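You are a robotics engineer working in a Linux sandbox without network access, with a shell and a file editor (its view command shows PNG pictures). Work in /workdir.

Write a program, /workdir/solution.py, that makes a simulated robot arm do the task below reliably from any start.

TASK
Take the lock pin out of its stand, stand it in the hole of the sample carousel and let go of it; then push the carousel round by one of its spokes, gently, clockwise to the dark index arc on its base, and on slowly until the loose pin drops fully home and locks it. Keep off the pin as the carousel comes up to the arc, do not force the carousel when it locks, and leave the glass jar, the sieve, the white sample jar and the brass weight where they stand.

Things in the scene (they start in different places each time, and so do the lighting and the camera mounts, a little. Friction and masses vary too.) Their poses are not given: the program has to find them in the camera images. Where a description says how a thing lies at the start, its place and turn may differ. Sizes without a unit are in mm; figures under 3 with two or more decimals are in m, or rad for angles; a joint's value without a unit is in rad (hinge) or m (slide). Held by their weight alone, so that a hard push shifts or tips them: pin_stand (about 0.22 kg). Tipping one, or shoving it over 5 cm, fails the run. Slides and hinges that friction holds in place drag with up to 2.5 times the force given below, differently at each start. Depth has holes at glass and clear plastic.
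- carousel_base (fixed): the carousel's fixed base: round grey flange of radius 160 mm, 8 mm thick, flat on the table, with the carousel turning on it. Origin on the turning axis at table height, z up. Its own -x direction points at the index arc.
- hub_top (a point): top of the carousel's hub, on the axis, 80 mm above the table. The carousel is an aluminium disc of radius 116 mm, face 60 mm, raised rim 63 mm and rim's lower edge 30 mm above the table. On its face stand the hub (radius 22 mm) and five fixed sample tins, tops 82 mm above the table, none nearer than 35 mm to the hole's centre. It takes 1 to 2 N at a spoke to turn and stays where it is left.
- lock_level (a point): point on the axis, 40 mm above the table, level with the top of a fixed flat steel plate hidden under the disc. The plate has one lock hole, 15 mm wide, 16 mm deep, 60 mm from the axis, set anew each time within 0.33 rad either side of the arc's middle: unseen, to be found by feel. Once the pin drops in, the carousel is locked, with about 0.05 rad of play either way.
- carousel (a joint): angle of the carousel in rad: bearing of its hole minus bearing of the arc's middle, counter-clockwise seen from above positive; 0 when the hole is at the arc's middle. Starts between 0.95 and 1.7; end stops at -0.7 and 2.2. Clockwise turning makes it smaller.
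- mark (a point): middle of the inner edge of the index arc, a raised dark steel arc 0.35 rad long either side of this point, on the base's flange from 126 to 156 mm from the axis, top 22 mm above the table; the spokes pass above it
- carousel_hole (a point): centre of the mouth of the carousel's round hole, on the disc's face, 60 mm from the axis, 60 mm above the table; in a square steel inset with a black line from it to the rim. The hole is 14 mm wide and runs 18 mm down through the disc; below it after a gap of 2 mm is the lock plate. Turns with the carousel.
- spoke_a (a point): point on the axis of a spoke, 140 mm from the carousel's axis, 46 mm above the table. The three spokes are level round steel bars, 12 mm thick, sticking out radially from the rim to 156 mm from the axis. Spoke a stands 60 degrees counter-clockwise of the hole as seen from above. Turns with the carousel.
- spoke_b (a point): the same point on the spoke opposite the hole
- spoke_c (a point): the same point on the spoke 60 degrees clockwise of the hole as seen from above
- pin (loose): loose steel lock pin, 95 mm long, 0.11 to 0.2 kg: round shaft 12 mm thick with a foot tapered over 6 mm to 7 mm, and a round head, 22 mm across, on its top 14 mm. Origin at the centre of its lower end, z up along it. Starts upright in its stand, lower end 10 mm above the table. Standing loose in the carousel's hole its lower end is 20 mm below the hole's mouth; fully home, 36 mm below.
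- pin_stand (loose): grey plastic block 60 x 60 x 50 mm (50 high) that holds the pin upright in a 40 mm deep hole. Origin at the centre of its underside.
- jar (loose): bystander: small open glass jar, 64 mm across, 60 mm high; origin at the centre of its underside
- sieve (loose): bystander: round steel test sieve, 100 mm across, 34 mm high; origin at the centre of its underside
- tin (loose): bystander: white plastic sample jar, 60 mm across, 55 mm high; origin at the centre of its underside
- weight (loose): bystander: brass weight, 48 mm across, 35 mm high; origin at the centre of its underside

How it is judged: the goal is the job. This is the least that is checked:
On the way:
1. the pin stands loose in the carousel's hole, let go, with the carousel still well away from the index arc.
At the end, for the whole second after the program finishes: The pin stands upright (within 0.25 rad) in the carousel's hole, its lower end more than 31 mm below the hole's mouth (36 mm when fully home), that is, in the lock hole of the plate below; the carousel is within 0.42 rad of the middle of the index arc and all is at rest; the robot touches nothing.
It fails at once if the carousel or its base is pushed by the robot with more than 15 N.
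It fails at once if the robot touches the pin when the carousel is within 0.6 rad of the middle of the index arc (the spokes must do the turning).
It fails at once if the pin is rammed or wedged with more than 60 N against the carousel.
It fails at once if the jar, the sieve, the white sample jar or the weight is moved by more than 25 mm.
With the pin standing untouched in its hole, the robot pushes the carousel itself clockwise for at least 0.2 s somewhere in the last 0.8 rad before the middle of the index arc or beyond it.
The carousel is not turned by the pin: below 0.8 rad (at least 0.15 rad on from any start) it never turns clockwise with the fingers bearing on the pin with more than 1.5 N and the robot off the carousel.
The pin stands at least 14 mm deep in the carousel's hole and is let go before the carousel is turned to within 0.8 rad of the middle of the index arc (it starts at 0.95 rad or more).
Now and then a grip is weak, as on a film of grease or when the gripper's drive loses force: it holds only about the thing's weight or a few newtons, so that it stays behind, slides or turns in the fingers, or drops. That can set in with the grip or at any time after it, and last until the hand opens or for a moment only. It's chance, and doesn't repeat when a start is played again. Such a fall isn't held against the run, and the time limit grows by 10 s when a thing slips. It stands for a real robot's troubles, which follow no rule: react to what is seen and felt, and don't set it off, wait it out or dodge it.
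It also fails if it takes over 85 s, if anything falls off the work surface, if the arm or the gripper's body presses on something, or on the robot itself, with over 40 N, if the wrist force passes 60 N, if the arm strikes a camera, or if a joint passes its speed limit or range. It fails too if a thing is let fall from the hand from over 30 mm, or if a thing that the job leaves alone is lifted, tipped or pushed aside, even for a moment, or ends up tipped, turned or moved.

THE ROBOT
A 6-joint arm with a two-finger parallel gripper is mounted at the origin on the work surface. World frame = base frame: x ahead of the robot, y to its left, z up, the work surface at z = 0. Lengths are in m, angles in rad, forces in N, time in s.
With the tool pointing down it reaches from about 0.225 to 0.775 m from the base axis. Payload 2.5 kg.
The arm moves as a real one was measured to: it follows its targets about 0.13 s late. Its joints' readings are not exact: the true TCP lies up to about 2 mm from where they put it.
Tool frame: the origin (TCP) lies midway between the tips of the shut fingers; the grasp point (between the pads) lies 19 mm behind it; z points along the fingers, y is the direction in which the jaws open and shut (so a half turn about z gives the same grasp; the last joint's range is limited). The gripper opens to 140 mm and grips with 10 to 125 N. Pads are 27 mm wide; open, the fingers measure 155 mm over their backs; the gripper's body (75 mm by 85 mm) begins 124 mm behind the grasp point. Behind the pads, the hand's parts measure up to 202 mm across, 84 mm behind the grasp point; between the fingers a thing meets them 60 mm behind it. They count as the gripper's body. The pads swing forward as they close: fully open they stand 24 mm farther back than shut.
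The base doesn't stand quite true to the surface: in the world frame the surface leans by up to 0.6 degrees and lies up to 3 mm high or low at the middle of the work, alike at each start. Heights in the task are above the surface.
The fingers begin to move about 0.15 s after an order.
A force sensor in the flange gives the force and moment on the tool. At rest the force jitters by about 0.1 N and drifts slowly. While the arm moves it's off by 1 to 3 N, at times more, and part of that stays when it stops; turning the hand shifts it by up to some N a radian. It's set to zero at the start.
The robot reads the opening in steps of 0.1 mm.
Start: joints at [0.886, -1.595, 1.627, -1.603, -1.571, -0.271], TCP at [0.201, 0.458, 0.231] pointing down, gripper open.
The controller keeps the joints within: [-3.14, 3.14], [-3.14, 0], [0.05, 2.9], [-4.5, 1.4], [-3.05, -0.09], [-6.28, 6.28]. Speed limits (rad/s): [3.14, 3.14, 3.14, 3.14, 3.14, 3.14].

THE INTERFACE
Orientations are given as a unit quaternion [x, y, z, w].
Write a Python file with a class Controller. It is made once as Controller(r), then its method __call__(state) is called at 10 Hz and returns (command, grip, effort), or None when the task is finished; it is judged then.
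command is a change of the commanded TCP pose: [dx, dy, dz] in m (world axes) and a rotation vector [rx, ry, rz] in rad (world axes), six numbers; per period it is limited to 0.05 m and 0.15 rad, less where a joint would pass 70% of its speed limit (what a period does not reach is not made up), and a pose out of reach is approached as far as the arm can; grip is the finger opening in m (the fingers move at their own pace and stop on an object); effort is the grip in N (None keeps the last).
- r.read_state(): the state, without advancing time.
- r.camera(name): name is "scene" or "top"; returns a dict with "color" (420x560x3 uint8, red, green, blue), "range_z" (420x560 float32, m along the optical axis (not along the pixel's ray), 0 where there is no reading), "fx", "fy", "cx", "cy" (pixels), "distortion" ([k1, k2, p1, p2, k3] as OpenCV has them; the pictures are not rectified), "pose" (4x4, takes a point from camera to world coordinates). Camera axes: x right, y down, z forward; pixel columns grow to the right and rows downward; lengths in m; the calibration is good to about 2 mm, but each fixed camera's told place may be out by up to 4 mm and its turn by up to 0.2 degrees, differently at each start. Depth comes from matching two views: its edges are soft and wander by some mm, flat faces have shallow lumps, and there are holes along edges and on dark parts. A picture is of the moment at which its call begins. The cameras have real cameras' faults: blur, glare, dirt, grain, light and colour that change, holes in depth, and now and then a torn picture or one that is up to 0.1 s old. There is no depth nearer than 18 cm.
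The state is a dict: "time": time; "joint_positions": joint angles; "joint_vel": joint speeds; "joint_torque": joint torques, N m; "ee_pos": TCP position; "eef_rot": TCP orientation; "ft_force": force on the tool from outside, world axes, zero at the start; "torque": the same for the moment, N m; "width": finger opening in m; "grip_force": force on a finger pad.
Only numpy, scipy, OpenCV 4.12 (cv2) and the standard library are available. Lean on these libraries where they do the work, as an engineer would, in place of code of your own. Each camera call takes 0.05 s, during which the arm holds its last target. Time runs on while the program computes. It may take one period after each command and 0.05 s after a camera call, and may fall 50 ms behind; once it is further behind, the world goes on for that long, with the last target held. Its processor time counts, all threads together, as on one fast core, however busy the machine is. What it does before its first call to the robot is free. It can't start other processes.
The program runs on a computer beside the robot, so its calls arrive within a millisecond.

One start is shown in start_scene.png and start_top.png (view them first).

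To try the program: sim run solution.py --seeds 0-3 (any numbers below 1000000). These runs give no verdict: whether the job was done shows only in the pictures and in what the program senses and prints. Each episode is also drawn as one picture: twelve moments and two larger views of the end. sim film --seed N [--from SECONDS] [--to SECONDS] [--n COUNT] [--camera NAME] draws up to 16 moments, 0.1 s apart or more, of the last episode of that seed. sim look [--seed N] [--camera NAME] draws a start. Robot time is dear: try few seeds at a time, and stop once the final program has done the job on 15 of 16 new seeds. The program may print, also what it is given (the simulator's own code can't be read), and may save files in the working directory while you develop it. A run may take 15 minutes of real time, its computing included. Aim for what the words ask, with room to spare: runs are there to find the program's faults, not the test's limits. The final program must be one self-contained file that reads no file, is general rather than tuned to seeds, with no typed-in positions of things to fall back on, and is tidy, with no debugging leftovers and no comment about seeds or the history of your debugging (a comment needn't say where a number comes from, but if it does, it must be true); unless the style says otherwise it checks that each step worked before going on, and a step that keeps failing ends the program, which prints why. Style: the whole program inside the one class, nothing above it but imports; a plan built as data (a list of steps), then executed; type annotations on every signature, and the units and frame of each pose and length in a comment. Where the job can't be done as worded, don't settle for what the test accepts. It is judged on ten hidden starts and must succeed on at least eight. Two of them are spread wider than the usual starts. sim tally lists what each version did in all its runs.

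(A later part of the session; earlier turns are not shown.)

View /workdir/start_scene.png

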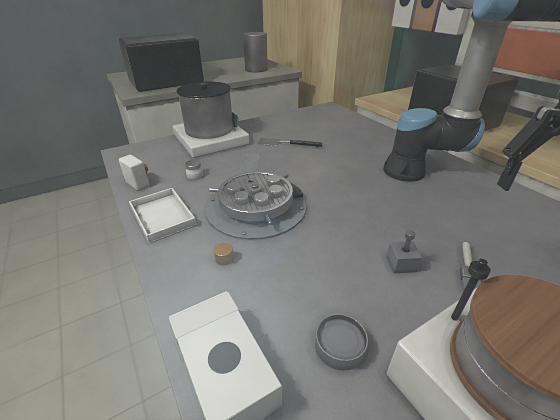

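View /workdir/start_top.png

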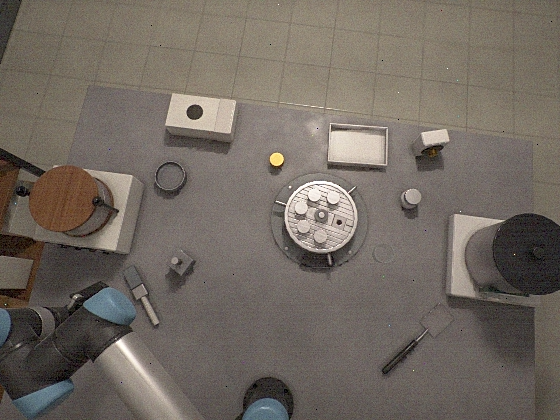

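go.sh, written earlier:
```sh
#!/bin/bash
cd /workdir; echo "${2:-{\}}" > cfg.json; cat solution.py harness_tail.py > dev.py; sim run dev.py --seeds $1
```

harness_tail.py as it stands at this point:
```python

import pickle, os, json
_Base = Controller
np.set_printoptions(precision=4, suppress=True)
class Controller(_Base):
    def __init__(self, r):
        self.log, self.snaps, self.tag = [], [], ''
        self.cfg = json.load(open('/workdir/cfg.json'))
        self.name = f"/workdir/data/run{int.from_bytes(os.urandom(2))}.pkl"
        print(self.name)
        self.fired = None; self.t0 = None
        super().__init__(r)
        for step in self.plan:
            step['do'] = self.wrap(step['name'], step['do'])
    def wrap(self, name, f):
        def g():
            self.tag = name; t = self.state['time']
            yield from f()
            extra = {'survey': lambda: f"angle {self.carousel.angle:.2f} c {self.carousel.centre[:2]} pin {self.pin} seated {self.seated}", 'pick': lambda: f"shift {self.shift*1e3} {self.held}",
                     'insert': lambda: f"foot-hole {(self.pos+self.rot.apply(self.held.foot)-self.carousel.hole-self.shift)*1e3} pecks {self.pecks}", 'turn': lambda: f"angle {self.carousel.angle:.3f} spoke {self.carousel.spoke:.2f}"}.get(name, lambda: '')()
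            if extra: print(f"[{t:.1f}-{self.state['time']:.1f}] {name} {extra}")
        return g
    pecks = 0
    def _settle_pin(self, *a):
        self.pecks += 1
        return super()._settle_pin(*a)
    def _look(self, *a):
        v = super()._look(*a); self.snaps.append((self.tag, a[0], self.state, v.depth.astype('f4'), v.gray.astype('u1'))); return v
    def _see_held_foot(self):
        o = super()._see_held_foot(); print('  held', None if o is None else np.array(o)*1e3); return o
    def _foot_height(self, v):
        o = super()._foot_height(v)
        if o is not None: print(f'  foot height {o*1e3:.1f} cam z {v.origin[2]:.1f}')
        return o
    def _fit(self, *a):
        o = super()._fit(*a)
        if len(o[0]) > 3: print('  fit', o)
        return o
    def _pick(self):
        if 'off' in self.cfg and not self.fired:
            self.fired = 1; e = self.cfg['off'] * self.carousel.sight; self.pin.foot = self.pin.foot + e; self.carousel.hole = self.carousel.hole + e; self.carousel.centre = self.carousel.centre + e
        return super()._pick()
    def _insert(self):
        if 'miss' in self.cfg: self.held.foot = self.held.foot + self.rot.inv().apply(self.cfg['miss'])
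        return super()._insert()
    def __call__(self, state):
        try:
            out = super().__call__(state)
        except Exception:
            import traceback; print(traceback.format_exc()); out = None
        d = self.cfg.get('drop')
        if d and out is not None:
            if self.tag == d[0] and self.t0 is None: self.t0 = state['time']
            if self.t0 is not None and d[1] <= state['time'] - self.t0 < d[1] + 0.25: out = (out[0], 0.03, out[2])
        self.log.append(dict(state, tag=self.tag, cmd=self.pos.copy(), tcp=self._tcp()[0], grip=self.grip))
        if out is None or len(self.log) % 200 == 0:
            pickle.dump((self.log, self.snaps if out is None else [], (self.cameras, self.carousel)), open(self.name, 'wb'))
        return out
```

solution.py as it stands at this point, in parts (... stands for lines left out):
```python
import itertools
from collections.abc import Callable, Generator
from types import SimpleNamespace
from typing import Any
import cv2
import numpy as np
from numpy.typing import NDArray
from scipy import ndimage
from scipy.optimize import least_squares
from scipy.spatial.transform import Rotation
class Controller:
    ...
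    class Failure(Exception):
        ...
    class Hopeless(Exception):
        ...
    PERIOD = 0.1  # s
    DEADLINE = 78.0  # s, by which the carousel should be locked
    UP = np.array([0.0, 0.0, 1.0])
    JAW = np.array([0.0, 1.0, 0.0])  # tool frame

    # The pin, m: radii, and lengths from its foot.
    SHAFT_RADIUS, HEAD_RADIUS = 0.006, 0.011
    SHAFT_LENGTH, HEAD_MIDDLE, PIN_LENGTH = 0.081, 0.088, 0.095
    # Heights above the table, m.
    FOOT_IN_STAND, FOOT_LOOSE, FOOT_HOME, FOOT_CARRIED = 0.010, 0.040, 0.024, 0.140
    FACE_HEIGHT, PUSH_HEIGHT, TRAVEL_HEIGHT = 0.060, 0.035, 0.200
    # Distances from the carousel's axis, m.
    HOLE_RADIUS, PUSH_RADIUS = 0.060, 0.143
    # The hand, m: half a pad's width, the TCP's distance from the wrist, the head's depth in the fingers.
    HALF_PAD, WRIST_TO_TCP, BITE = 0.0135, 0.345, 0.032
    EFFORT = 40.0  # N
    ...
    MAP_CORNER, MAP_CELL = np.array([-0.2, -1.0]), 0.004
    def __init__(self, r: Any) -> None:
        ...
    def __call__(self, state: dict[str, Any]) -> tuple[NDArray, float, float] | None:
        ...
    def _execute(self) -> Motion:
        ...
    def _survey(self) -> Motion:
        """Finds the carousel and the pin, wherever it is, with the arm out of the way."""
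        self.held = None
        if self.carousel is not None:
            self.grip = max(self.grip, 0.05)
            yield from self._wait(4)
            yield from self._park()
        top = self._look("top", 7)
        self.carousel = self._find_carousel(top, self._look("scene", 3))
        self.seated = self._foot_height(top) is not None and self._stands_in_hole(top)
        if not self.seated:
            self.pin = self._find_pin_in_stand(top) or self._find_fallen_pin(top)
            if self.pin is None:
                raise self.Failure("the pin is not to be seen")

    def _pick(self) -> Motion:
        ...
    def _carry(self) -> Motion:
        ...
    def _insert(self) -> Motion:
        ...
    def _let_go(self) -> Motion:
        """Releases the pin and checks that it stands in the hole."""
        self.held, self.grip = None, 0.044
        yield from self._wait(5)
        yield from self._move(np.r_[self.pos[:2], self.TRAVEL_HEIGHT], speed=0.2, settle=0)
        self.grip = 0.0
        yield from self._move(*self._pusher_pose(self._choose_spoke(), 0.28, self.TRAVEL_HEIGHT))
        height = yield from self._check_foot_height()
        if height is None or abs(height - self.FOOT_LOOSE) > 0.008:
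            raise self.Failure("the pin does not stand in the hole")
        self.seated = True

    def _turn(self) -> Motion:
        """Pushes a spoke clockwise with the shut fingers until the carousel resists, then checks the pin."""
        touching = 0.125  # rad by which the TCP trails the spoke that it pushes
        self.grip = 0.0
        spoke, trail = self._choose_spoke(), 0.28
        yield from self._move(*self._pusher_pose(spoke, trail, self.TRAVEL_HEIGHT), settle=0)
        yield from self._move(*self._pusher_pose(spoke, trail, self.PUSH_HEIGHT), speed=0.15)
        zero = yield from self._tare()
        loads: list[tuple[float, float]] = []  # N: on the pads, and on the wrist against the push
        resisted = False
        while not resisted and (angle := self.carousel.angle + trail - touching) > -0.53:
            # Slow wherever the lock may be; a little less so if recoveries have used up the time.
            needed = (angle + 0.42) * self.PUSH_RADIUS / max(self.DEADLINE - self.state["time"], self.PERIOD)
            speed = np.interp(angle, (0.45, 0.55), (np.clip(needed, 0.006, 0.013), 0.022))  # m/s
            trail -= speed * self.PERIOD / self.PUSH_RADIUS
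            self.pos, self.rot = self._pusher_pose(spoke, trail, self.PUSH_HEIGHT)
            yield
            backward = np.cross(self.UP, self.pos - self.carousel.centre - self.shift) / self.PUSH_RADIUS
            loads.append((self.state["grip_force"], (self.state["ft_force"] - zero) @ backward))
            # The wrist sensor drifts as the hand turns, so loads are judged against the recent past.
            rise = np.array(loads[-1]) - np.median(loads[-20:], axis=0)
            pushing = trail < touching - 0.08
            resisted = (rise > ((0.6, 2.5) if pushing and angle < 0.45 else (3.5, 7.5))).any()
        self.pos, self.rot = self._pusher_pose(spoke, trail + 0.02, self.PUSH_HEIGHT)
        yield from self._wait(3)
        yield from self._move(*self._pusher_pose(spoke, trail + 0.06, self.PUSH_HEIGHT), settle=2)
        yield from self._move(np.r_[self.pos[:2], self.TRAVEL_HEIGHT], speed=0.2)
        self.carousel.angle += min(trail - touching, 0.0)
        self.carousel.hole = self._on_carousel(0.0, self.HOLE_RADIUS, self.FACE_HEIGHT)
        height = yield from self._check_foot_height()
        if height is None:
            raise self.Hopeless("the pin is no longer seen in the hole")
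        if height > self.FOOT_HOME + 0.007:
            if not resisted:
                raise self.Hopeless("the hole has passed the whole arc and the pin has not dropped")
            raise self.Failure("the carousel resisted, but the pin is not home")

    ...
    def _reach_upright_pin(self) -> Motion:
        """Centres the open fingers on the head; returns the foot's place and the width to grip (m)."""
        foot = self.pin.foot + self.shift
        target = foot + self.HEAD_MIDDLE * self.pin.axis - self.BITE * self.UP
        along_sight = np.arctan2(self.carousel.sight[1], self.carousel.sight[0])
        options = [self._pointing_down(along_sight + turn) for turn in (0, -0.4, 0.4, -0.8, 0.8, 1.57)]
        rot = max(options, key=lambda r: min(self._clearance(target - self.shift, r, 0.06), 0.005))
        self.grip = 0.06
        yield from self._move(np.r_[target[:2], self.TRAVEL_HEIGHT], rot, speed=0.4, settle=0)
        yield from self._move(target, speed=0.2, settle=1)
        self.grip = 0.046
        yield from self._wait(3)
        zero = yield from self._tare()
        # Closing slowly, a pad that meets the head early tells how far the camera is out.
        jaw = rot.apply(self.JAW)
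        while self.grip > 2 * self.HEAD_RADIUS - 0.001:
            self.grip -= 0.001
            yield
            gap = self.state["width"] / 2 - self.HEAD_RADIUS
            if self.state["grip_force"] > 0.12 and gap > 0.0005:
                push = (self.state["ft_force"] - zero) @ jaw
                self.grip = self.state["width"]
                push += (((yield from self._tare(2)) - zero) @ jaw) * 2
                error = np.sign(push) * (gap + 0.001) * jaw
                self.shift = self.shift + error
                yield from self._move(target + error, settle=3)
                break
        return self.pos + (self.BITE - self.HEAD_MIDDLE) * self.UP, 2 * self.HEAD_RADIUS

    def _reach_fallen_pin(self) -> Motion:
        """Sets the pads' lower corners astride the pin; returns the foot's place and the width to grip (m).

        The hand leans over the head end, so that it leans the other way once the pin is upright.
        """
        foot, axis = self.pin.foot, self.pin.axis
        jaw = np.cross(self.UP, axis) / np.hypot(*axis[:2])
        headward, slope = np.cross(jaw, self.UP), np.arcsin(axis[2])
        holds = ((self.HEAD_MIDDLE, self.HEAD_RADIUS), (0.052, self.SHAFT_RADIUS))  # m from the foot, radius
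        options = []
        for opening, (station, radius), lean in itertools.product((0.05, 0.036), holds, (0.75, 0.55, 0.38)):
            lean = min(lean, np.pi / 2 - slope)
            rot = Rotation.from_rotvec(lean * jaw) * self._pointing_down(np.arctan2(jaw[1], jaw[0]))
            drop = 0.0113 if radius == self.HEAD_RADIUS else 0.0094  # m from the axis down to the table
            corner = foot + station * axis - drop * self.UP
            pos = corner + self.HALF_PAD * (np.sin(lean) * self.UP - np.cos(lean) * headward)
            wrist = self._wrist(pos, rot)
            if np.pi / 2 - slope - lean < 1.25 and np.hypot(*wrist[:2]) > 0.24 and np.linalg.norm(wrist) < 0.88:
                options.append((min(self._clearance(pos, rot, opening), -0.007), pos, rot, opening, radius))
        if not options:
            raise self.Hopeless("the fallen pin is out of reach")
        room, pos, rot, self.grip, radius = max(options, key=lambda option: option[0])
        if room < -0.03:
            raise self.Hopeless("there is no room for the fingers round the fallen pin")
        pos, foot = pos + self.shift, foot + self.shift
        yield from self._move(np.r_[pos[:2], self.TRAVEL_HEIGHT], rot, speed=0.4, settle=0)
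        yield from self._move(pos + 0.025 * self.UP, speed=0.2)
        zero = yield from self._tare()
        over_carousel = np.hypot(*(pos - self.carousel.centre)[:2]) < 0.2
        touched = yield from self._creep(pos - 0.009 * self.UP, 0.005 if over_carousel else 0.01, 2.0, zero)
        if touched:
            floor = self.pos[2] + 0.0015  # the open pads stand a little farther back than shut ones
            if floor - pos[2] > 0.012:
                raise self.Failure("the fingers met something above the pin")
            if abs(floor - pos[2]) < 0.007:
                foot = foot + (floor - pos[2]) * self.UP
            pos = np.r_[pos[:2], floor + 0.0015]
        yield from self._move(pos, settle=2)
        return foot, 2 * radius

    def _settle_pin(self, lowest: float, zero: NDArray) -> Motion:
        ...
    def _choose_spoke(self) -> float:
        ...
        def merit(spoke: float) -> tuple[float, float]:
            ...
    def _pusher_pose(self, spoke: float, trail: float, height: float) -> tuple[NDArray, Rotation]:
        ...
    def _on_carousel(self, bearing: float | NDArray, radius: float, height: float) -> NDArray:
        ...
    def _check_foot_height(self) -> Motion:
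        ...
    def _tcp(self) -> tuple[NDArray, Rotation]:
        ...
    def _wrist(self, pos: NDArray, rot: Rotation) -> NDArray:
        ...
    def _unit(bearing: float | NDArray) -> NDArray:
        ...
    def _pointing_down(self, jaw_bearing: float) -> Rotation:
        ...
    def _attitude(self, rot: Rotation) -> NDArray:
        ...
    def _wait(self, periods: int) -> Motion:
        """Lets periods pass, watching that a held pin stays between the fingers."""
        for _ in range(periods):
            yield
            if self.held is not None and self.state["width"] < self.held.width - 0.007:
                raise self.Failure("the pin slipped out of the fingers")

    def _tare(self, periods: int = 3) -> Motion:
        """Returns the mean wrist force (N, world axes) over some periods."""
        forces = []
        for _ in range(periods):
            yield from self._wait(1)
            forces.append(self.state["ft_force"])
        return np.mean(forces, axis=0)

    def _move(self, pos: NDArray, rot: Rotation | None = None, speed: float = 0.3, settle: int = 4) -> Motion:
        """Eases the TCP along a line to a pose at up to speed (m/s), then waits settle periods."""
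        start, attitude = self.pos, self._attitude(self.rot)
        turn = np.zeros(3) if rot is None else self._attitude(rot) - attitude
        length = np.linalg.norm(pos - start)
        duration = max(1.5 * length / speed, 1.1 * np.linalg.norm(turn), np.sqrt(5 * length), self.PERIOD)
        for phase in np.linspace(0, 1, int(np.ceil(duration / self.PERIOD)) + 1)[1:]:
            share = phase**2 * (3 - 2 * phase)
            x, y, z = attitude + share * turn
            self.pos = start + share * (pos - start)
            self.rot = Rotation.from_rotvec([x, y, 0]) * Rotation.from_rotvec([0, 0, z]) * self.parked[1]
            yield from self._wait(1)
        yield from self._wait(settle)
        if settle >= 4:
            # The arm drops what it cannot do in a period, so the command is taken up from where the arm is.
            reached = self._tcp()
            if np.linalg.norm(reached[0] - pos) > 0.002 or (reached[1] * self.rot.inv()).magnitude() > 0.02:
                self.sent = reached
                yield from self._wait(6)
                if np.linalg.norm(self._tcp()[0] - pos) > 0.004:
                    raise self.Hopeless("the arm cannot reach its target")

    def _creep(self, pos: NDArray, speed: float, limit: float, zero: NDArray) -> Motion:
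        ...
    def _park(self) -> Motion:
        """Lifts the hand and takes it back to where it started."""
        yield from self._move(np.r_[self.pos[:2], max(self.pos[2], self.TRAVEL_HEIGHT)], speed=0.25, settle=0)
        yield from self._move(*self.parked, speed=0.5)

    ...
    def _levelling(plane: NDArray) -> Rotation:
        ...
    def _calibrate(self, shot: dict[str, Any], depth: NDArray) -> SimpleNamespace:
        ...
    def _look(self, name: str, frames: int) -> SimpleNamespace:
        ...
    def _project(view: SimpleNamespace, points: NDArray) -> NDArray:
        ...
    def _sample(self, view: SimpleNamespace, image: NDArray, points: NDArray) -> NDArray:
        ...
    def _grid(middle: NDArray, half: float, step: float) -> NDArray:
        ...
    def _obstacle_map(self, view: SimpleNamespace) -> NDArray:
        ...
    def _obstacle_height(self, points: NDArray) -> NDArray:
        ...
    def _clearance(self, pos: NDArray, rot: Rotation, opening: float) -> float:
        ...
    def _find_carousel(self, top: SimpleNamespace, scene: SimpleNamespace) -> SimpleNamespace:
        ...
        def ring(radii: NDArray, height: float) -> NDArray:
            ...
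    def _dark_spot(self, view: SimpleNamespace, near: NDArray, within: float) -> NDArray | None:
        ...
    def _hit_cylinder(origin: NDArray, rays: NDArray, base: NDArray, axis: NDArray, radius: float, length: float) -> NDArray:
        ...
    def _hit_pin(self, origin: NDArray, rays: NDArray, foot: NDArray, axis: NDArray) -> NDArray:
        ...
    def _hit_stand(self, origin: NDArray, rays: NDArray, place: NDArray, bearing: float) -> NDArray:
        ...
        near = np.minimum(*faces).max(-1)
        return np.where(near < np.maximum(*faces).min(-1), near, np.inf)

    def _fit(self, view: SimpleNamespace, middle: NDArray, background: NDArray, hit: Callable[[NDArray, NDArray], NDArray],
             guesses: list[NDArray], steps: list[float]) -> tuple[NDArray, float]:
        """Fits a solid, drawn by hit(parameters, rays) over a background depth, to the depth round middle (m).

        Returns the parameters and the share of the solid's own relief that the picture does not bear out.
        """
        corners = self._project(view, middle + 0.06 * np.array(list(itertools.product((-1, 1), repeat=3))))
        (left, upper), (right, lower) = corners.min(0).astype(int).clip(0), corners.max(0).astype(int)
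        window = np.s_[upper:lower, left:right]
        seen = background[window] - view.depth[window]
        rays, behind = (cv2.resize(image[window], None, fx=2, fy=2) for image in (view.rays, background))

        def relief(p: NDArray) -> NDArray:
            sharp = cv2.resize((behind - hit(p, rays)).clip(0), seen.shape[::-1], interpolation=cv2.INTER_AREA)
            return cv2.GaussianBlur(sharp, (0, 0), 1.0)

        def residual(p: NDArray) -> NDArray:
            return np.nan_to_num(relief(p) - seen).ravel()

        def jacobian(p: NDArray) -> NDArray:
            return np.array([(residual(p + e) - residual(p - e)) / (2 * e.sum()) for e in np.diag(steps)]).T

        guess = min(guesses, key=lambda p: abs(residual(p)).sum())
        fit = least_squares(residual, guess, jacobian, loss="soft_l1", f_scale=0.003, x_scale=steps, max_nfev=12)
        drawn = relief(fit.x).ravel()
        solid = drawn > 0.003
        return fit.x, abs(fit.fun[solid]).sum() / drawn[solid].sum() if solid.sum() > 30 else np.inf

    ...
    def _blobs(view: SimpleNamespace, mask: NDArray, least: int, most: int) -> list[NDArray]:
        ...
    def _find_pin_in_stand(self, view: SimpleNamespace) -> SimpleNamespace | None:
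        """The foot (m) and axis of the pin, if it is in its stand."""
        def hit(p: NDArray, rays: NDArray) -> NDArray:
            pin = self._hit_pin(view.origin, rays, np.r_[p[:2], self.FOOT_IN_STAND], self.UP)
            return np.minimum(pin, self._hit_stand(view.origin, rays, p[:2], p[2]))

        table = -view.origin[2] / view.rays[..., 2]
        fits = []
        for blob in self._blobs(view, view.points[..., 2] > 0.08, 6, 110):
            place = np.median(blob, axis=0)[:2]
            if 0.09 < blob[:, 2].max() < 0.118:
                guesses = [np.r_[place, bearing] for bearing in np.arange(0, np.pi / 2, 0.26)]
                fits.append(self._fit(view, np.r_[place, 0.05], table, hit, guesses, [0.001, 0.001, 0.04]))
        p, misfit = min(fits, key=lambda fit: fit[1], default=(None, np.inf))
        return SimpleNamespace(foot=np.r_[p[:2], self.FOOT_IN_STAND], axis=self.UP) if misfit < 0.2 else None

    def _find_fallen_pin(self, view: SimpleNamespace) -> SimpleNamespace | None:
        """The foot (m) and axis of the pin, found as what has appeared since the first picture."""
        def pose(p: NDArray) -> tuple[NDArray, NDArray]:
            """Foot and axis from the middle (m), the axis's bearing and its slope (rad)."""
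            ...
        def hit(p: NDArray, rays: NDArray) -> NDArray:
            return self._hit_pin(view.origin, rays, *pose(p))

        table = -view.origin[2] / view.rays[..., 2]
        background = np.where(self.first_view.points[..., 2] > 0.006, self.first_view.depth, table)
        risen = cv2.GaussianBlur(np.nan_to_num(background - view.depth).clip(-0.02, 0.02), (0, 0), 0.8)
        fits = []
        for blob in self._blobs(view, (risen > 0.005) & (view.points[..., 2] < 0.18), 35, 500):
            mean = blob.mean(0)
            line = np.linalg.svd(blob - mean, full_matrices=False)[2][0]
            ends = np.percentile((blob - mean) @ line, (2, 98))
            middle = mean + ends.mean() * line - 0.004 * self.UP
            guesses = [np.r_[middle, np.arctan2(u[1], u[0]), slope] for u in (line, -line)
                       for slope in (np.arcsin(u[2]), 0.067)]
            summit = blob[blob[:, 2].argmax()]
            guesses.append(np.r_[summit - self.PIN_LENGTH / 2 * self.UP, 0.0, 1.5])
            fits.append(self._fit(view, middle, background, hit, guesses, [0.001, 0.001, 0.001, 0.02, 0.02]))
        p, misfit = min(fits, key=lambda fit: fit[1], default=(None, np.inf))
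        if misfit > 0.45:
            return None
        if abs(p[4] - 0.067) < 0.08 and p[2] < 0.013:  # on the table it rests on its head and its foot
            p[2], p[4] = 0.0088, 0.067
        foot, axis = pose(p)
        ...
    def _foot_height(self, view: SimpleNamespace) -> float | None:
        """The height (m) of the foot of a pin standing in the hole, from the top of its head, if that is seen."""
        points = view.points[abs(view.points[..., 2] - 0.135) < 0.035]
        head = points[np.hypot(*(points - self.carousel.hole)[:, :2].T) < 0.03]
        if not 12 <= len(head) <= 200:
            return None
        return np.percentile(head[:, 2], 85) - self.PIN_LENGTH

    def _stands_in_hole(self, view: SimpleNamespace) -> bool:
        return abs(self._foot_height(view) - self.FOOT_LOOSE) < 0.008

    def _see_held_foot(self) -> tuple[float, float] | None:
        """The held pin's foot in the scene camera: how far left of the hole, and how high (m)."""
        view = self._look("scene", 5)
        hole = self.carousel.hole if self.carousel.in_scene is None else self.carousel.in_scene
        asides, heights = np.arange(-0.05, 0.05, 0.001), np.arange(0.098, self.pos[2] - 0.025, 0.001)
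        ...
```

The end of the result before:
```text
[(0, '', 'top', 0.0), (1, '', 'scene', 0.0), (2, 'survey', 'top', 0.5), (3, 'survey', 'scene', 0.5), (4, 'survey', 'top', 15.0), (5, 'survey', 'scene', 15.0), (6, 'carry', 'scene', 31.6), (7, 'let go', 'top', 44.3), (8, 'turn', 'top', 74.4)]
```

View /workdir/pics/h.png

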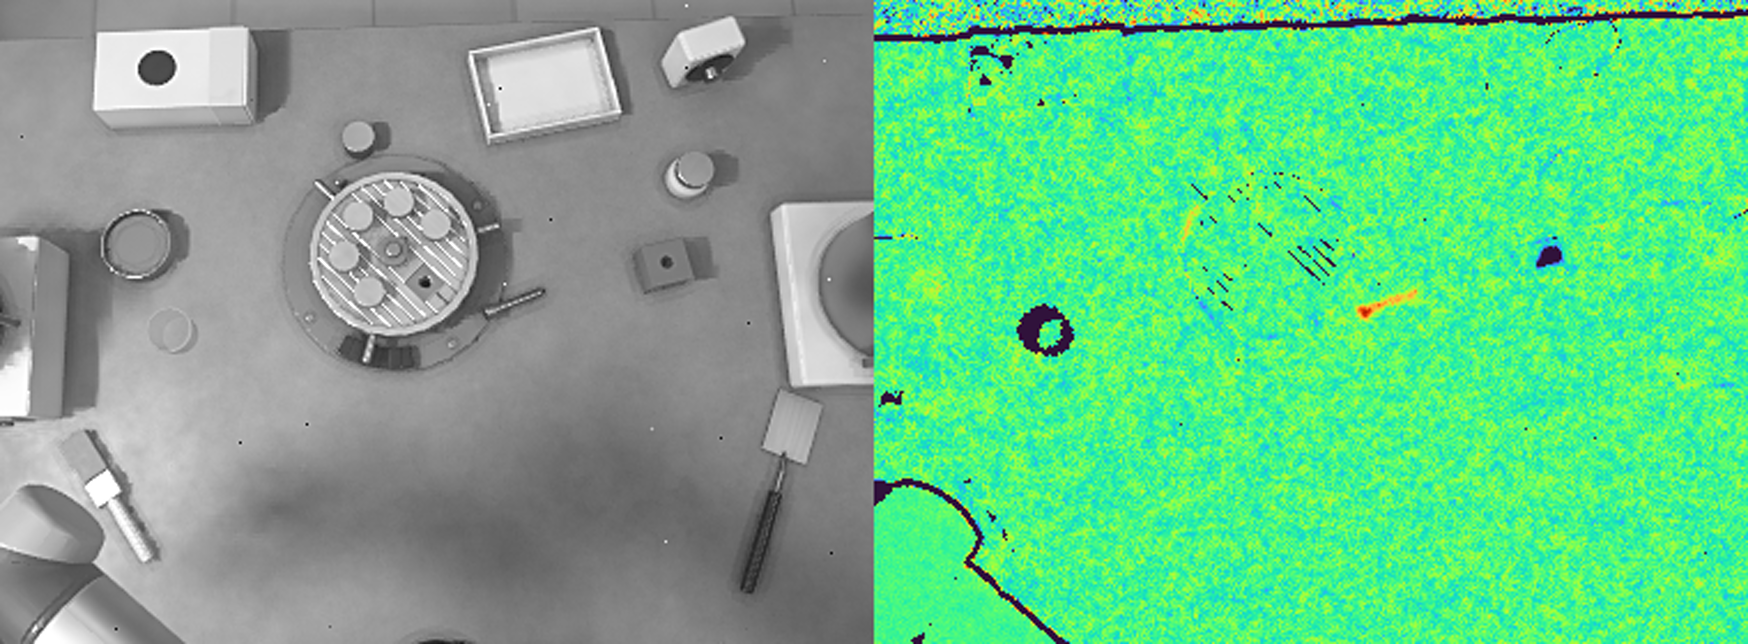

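```bash
cd /workdir; python3 - <<'E'
import pickle,numpy as np
np.set_printoptions(precision=3,suppress=True)
log,_,_=pickle.load(open('data/run21914.pkl','rb'))
for l in log:
    if 6.3<l['time']<7.8: print(round(l['time'],1),l['ft_force'],l['torque'],l['grip_force'])
for f in ('run21914','run64628','run0'):
    log,_,_=pickle.load(open(f'data/{f}.pkl','rb'))
    q=np.array([l['joint_positions'] for l in log]); print(q.min(0),q.max(0),abs(np.array([l['joint_vel'] for l in log])).max(0))
E
```

```text
6.3 [ 3.618 -0.557  0.094] [-0.028 -0.095 -0.018] 0.0
6.4 [ 3.358 -0.536  0.079] [-0.032 -0.107 -0.011] 0.0
6.5 [ 3.558 -0.783  0.079] [-0.032 -0.091 -0.017] 0.0
6.6 [ 3.513 -0.508  0.529] [-0.031 -0.097 -0.007] 0.0
6.7 [ 3.696 -0.691  0.336] [-0.028 -0.093 -0.008] 0.0
6.8 [ 3.569 -0.751  0.351] [-0.031 -0.098 -0.002] 0.0
6.9 [ 3.673 -0.755  0.274] [-0.041 -0.083 -0.009] 0.005219271406531334
7.0 [ 3.334 -0.792  0.301] [-0.037 -0.1   -0.012] 0.0
7.1 [ 3.644 -0.819  0.366] [-0.031 -0.096 -0.006] 0.0
7.2 [ 3.42  -0.763  0.425] [-0.031 -0.096 -0.012] 0.0
7.3 [ 3.889 -0.332  0.435] [ 0.012 -0.129 -0.005] 0.08209266699850559
7.4 [3.985 0.084 0.988] [ 0.239 -0.29  -0.004] 0.5018537119030952
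7.5 [ 4.102 -0.056  0.984] [ 0.19  -0.24  -0.007] 0.40097493678331375
7.6 [ 3.65  -0.556  0.012] [-0.027 -0.095 -0.005] 0.020923585980199277
7.7 [ 3.438 -0.629  0.08 ] [-0.056 -0.073 -0.001] 0.0
[-0.859 -2.056  1.213 -2.155 -1.572 -3.376] [ 0.886 -1.084  2.199 -1.525 -1.564 -0.271] [1.252 0.536 0.681 0.532 0.009 1.93 ]
[-0.748 -1.915  1.228 -3.683 -2.049 -3.332] [ 0.886 -1.097  2.526 -1.571 -1.565  0.375] [1.12  0.635 0.575 0.788 0.32  2.181]
[-0.482 -1.773  1.135 -2.147 -1.574 -2.91 ] [ 0.886 -1.067  2.203 -1.589 -1.565 -0.271] [0.593 0.496 0.572 0.532 0.008 1.828]
```

```bash
cd /workdir; python3 - <<'E'
s=open('solution.py').read()
def rep(a,b):
    global s
    assert s.count(a)==1,(s.count(a),a)
    s=s.replace(a,b)
rep("""        yield from self._move(np.r_[target[:2], self.TRAVEL_HEIGHT], rot, speed=0.4, settle=0)
        yield from self._move(target, speed=0.2, settle=1)
        self.grip = 0.046
        yield from self._wait(3)
        zero = yield from self._tare()
""","""        yield from self._move(np.r_[target[:2], self.TRAVEL_HEIGHT], rot, speed=0.45)
        yield from self._move(target, speed=0.2, settle=1)
        self.grip = 0.044
        yield from self._wait(3)
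        zero = yield from self._tare(signal="torque")
""")
rep("""            if self.state["grip_force"] > 0.12 and gap > 0.0005:
                push = (self.state["ft_force"] - zero) @ jaw
                self.grip = self.state["width"]
                push += (((yield from self._tare(2)) - zero) @ jaw) * 2
                error = np.sign(push) * (gap + 0.001) * jaw
                self.shift = self.shift + error
                yield from self._move(target + error, settle=3)
                break
""","""            push = np.cross(self.UP, self.state["torque"] - zero) @ jaw  # N m; far less noisy than the force
            if abs(push) > 0.055 and gap > 0.0005:
                self.grip = self.state["width"]
                error = np.sign(push) * (gap + 0.001) * jaw  # the pin leans a little before it resists
                self.shift = self.shift + error
                yield from self._move(target + error, settle=3)
                break
""")
rep('''    def _tare(self, periods: int = 3) -> Motion:
        """Returns the mean wrist force (N, world axes) over some periods."""
        forces = []
        for _ in range(periods):
            yield from self._wait(1)
            forces.append(self.state["ft_force"])
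        return np.mean(forces, axis=0)
''','''    def _tare(self, periods: int = 3, signal: str = "ft_force") -> Motion:
        """Returns the mean wrist force (N) or torque (N m), in world axes, over some periods."""
        readings = []
        for _ in range(periods):
            yield from self._wait(1)
            readings.append(self.state[signal])
        return np.mean(readings, axis=0)
''')
rep("""        length = np.linalg.norm(pos - start)
        duration = max(1.5 * length / speed, 1.1 * np.linalg.norm(turn), np.sqrt(5 * length), self.PERIOD)
""","""        length, angle = np.linalg.norm(pos - start), np.linalg.norm(turn)
        # Limits on speed, rate of turn, joint speed and acceleration.
        duration = max(1.5 * length / speed, 1.1 * angle, 0.8 * angle + 2 * length, np.sqrt(5 * length), self.PERIOD)
""")
rep("self._move(*self.parked, speed=0.5)","self._move(*self.parked, speed=0.45)")
rep("""self.TRAVEL_HEIGHT], rot, speed=0.4, settle=0)
        yield from self._move(pos + 0.025""","""self.TRAVEL_HEIGHT], rot, speed=0.45)
        yield from self._move(pos + 0.025""")
rep("self.held, self.grip = None, 0.044","self.held, self.grip = None, 0.05")
rep("""steps: list[float]) -> tuple[NDArray, float]:""","""steps: list[float]) -> SimpleNamespace:""")
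rep("""        Returns the parameters and the share of the solid's own relief that the picture does not bear out.
""","""        Returns the parameters p, the share of the solid's relief that the picture does not bear out (misfit)
        and how much of the picture's relief it explains (gain).
""")
rep("""        return fit.x, abs(fit.fun[solid]).sum() / drawn[solid].sum() if solid.sum() > 30 else np.inf
""","""        misfit = abs(fit.fun[solid]).sum() / drawn[solid].sum() if solid.sum() > 30 else np.inf
        return SimpleNamespace(p=fit.x, misfit=misfit, gain=np.nansum(abs(seen)) - abs(fit.fun).sum())
""")
rep("""        p, misfit = min(fits, key=lambda fit: fit[1], default=(None, np.inf))
        return SimpleNamespace(foot=np.r_[p[:2], self.FOOT_IN_STAND], axis=self.UP) if misfit < 0.2 else None
""","""        best = min((fit for fit in fits if fit.misfit < 0.2), key=lambda fit: fit.misfit, default=None)
        return best and SimpleNamespace(foot=np.r_[best.p[:2], self.FOOT_IN_STAND], axis=self.UP)
""")
rep("""        p, misfit = min(fits, key=lambda fit: fit[1], default=(None, np.inf))
        if misfit > 0.45:
            return None
        if abs(p[4] - 0.067) < 0.08 and p[2] < 0.013:  # on the table it rests on its head and its foot
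            p[2], p[4] = 0.0088, 0.067
        foot, axis = pose(p)
""","""        best = max((fit for fit in fits if fit.misfit < 0.4 and fit.gain > 0.4), key=lambda fit: fit.gain, default=None)
        if best is None:
            return None
        if abs(best.p[4] - self.LYING_SLOPE) < 0.04:
            best.p[4] = self.LYING_SLOPE
        foot, axis = pose(best.p)
""")
rep("(np.arcsin(u[2]), 0.067)","(np.arcsin(u[2]), self.LYING_SLOPE)")
rep("""    # Heights above the table, m.""","""    LYING_SLOPE = 0.067  # rad, of the pin's axis when it lies on a level face
    # Heights above the table, m.""")
rep("""        self.seated = self._foot_height(top) is not None and self._stands_in_hole(top)
        if not self.seated:
            self.pin = self._find_pin_in_stand(top) or self._find_fallen_pin(top)
            if self.pin is None:
                raise self.Failure("the pin is not to be seen")
""","""        self.seated = self._is_loose_in_hole(self._foot_height(top))
        self.pin = self._find_pin_in_stand(top)
        if self.seated or self.pin:
            return
        self.pin = self._find_fallen_pin(top)
        for _ in range(8):  # a fallen pin may still be rolling
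            yield
            before, self.pin = self.pin, self._find_fallen_pin(self._look("top", 7))
            if before and self.pin and np.linalg.norm(self.pin.foot - before.foot) < 0.005:
                return
            if not (before or self.pin):
                break
        raise self.Failure("the pin is not seen at rest anywhere")
""")
rep("""        height = yield from self._check_foot_height()
        if height is None or abs(height - self.FOOT_LOOSE) > 0.008:
            raise self.Failure("the pin does not stand in the hole")
        self.seated = True
""","""        self.seated = self._is_loose_in_hole((yield from self._check_foot_height()))
        if not self.seated:
            raise self.Failure("the pin does not stand in the hole")
""")
rep("""    def _stands_in_hole(self, view: SimpleNamespace) -> bool:
        return abs(self._foot_height(view) - self.FOOT_LOOSE) < 0.008
""","""    def _is_loose_in_hole(self, foot_height: float | None) -> bool:
        \"\"\"Whether a foot height (m) is that of the pin standing on the lock plate.\"\"\"
        return foot_height is not None and abs(foot_height - self.FOOT_LOOSE) < 0.009
""")
open('solution.py','w').write(s)
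h=open('harness_tail.py').read()
h=h.replace("if len(o[0]) > 3: print('  fit', o)","if len(o.p) > 3 and o.misfit<.5: print('  fit', o.p, round(o.misfit,2), round(o.gain,2))")
open('harness_tail.py','w').write(h)
E
./go.sh 6-7 '{"drop":["carry",0.7]}'; ./go.sh 8-9 '{"drop":["carry",2.4]}'
```

```text
seed 6: ran (65.49 s, 0.19 s of it while the program computed)
  peaks (forces smoothed over 0.04 s; joint_speed as a share of its limit): {'wrist_N': 5.14, 'joint_speed': 0.67}
  printed:
    /workdir/data/run30535.pkl
    [0.5-0.5] survey angle 1.44 c [0.584  0.0691] pin namespace(foot=array([ 0.4228, -0.2669,  0.01  ]), axis=array([0., 0., 1.])) seated False
    [0.5-8.8] pick shift [0. 0. 0.] namespace(foot=array([ 0.   , -0.   ,  0.056]), axis=array([-0.,  0., -1.]), width=0.020114999999999997)
    10.2 s: step 'carry' failed: the pin slipped out of the fingers
    [10.2-13.8] survey angle 1.44 c [0.584 0.069] pin namespace(foot=array([ 0.4224, -0.2676,  0.01  ]), axis=array([0., 0., 1.])) seated False
    [13.8-22.3] pick shift [-1.003  -1.7239  0.    ] namespace(foot=array([-0.   , -0.   ,  0.056]), axis=array([ 0.,  0., -1.]), width=0.020114999999999997)
      held [ -0.8531 136.    ]
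    [25.2-32.5] insert foot-hole [ -0.3216  -0.2006 -19.7602] pecks 1
      foot height 39.1 cam z 1.2
      foot height 24.6 cam z 1.2
    [35.1-63.9] turn angle -0.214 spoke 1.05
    63.9 s: the pin is home and the carousel is locked.
seed 7: ran (74.39 s, 0.24 s of it while the program computed)
  peaks (forces smoothed over 0.04 s; joint_speed as a share of its limit): {'wrist_N': 5.78, 'joint_speed': 0.63}
  printed:
    /workdir/data/run64081.pkl
    [0.5-0.5] survey angle 1.54 c [0.5797 0.1348] pin namespace(foot=array([ 0.4907, -0.2611,  0.01  ]), axis=array([0., 0., 1.])) seated False
    [0.5-8.9] pick shift [0. 0. 0.] namespace(foot=array([-0.   , -0.   ,  0.056]), axis=array([ 0.,  0., -1.]), width=0.020114999999999997)
    10.2 s: step 'carry' failed: the pin slipped out of the fingers
    [10.2-13.8] survey angle 1.54 c [0.5801 0.1346] pin namespace(foot=array([ 0.4906, -0.2615,  0.01  ]), axis=array([0., 0., 1.])) seated False
    [13.8-22.2] pick shift [0. 0. 0.] namespace(foot=array([ 0.   , -0.   ,  0.056]), axis=array([-0.,  0., -1.]), width=0.020114999999999997)
      held [  1.6622 136.    ]
    [25.2-32.8] insert foot-hole [ -0.0542   0.486  -19.8207] pecks 1
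      foot height 36.7 cam z 1.2
      foot height 37.0 cam z 0.6
    72.6 s: step 'turn' failed: the hole has passed the whole arc and the pin has not dropped
    Giving up.
seed 6 drawn, picture: /workdir/pics/film_16_6.png
seed 7 drawn, picture: /workdir/pics/film_16_7.png
2 run
seed 8: ran (47.0 s, 0.05 s of it while the program computed)
  peaks (forces smoothed over 0.04 s; joint_speed as a share of its limit): {'wrist_N': 5.31, 'joint_speed': 0.59}
  printed:
    /workdir/data/run20090.pkl
    [0.5-0.5] survey angle 0.99 c [ 0.6108 -0.0053] pin namespace(foot=array([ 0.5413, -0.2322,  0.01  ]), axis=array([0., 0., 1.])) seated False
    [0.5-9.2] pick shift [0.6684 1.3957 0.    ] namespace(foot=array([ 0.   , -0.   ,  0.056]), axis=array([-0.,  0., -1.]), width=0.020114999999999997)
      held [  0.849 123.   ]
    12.3 s: step 'insert' failed: the pin slipped out of the fingers
      foot height 36.4 cam z 1.2
    [12.3-16.2] survey angle 1.01 c [ 0.6107 -0.0058] pin None seated True
      foot height 21.1 cam z 1.2
    [16.2-45.5] turn angle -0.208 spoke -1.05
    45.5 s: the pin is home and the carousel is locked.
seed 9: ran (58.36 s, 0.71 s of it while the program computed)
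  peaks (forces smoothed over 0.04 s; joint_speed as a share of its limit): {'wrist_N': 4.76, 'joint_speed': 0.66}
  printed:
    /workdir/data/run23987.pkl
    [0.5-0.5] survey angle 0.97 c [ 0.5948 -0.0228] pin namespace(foot=array([0.4837, 0.3901, 0.01  ]), axis=array([0., 0., 1.])) seated False
    [0.5-8.1] pick shift [0. 0. 0.] namespace(foot=array([ 0.   , -0.   ,  0.056]), axis=array([-0.,  0., -1.]), width=0.020114999999999997)
    11.1 s: step 'carry' failed: the pin slipped out of the fingers
      fit [ 0.5603 -0.0358  0.0668 -1.3311  0.0963] 0.19 1.61
      fit [ 0.6782  0.0699  0.0267 -0.0495 -0.7921] 0.49 0.17
      fit [ 0.5598 -0.0347  0.0668 -1.3386  0.0779] 0.19 1.61
    [11.1-15.6] survey angle 0.98 c [ 0.5948 -0.0226] pin namespace(foot=array([0.5489, 0.0114, 0.0637]), axis=array([ 0.2296, -0.971 ,  0.0669])) seated False
    [15.6-27.0] pick shift [0. 0. 0.] namespace(foot=array([ 0.0534, -0.    ,  0.057 ]), axis=array([-0.6844, -0.    , -0.7291]), width=0.018923)
      held [  0.1478 139.    ]
    [30.2-38.0] insert foot-hole [  0.647    1.5954 -22.0491] pecks 1
      foot height 36.8 cam z 1.2
      foot height 23.9 cam z 1.2
    [40.5-56.8] turn angle 0.185 spoke 1.05
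    56.8 s: the pin is home and the carousel is locked.
seed 8 drawn, picture: /workdir/pics/film_18_8.png
seed 9 drawn, picture: /workdir/pics/film_18_9.png
2 run
```

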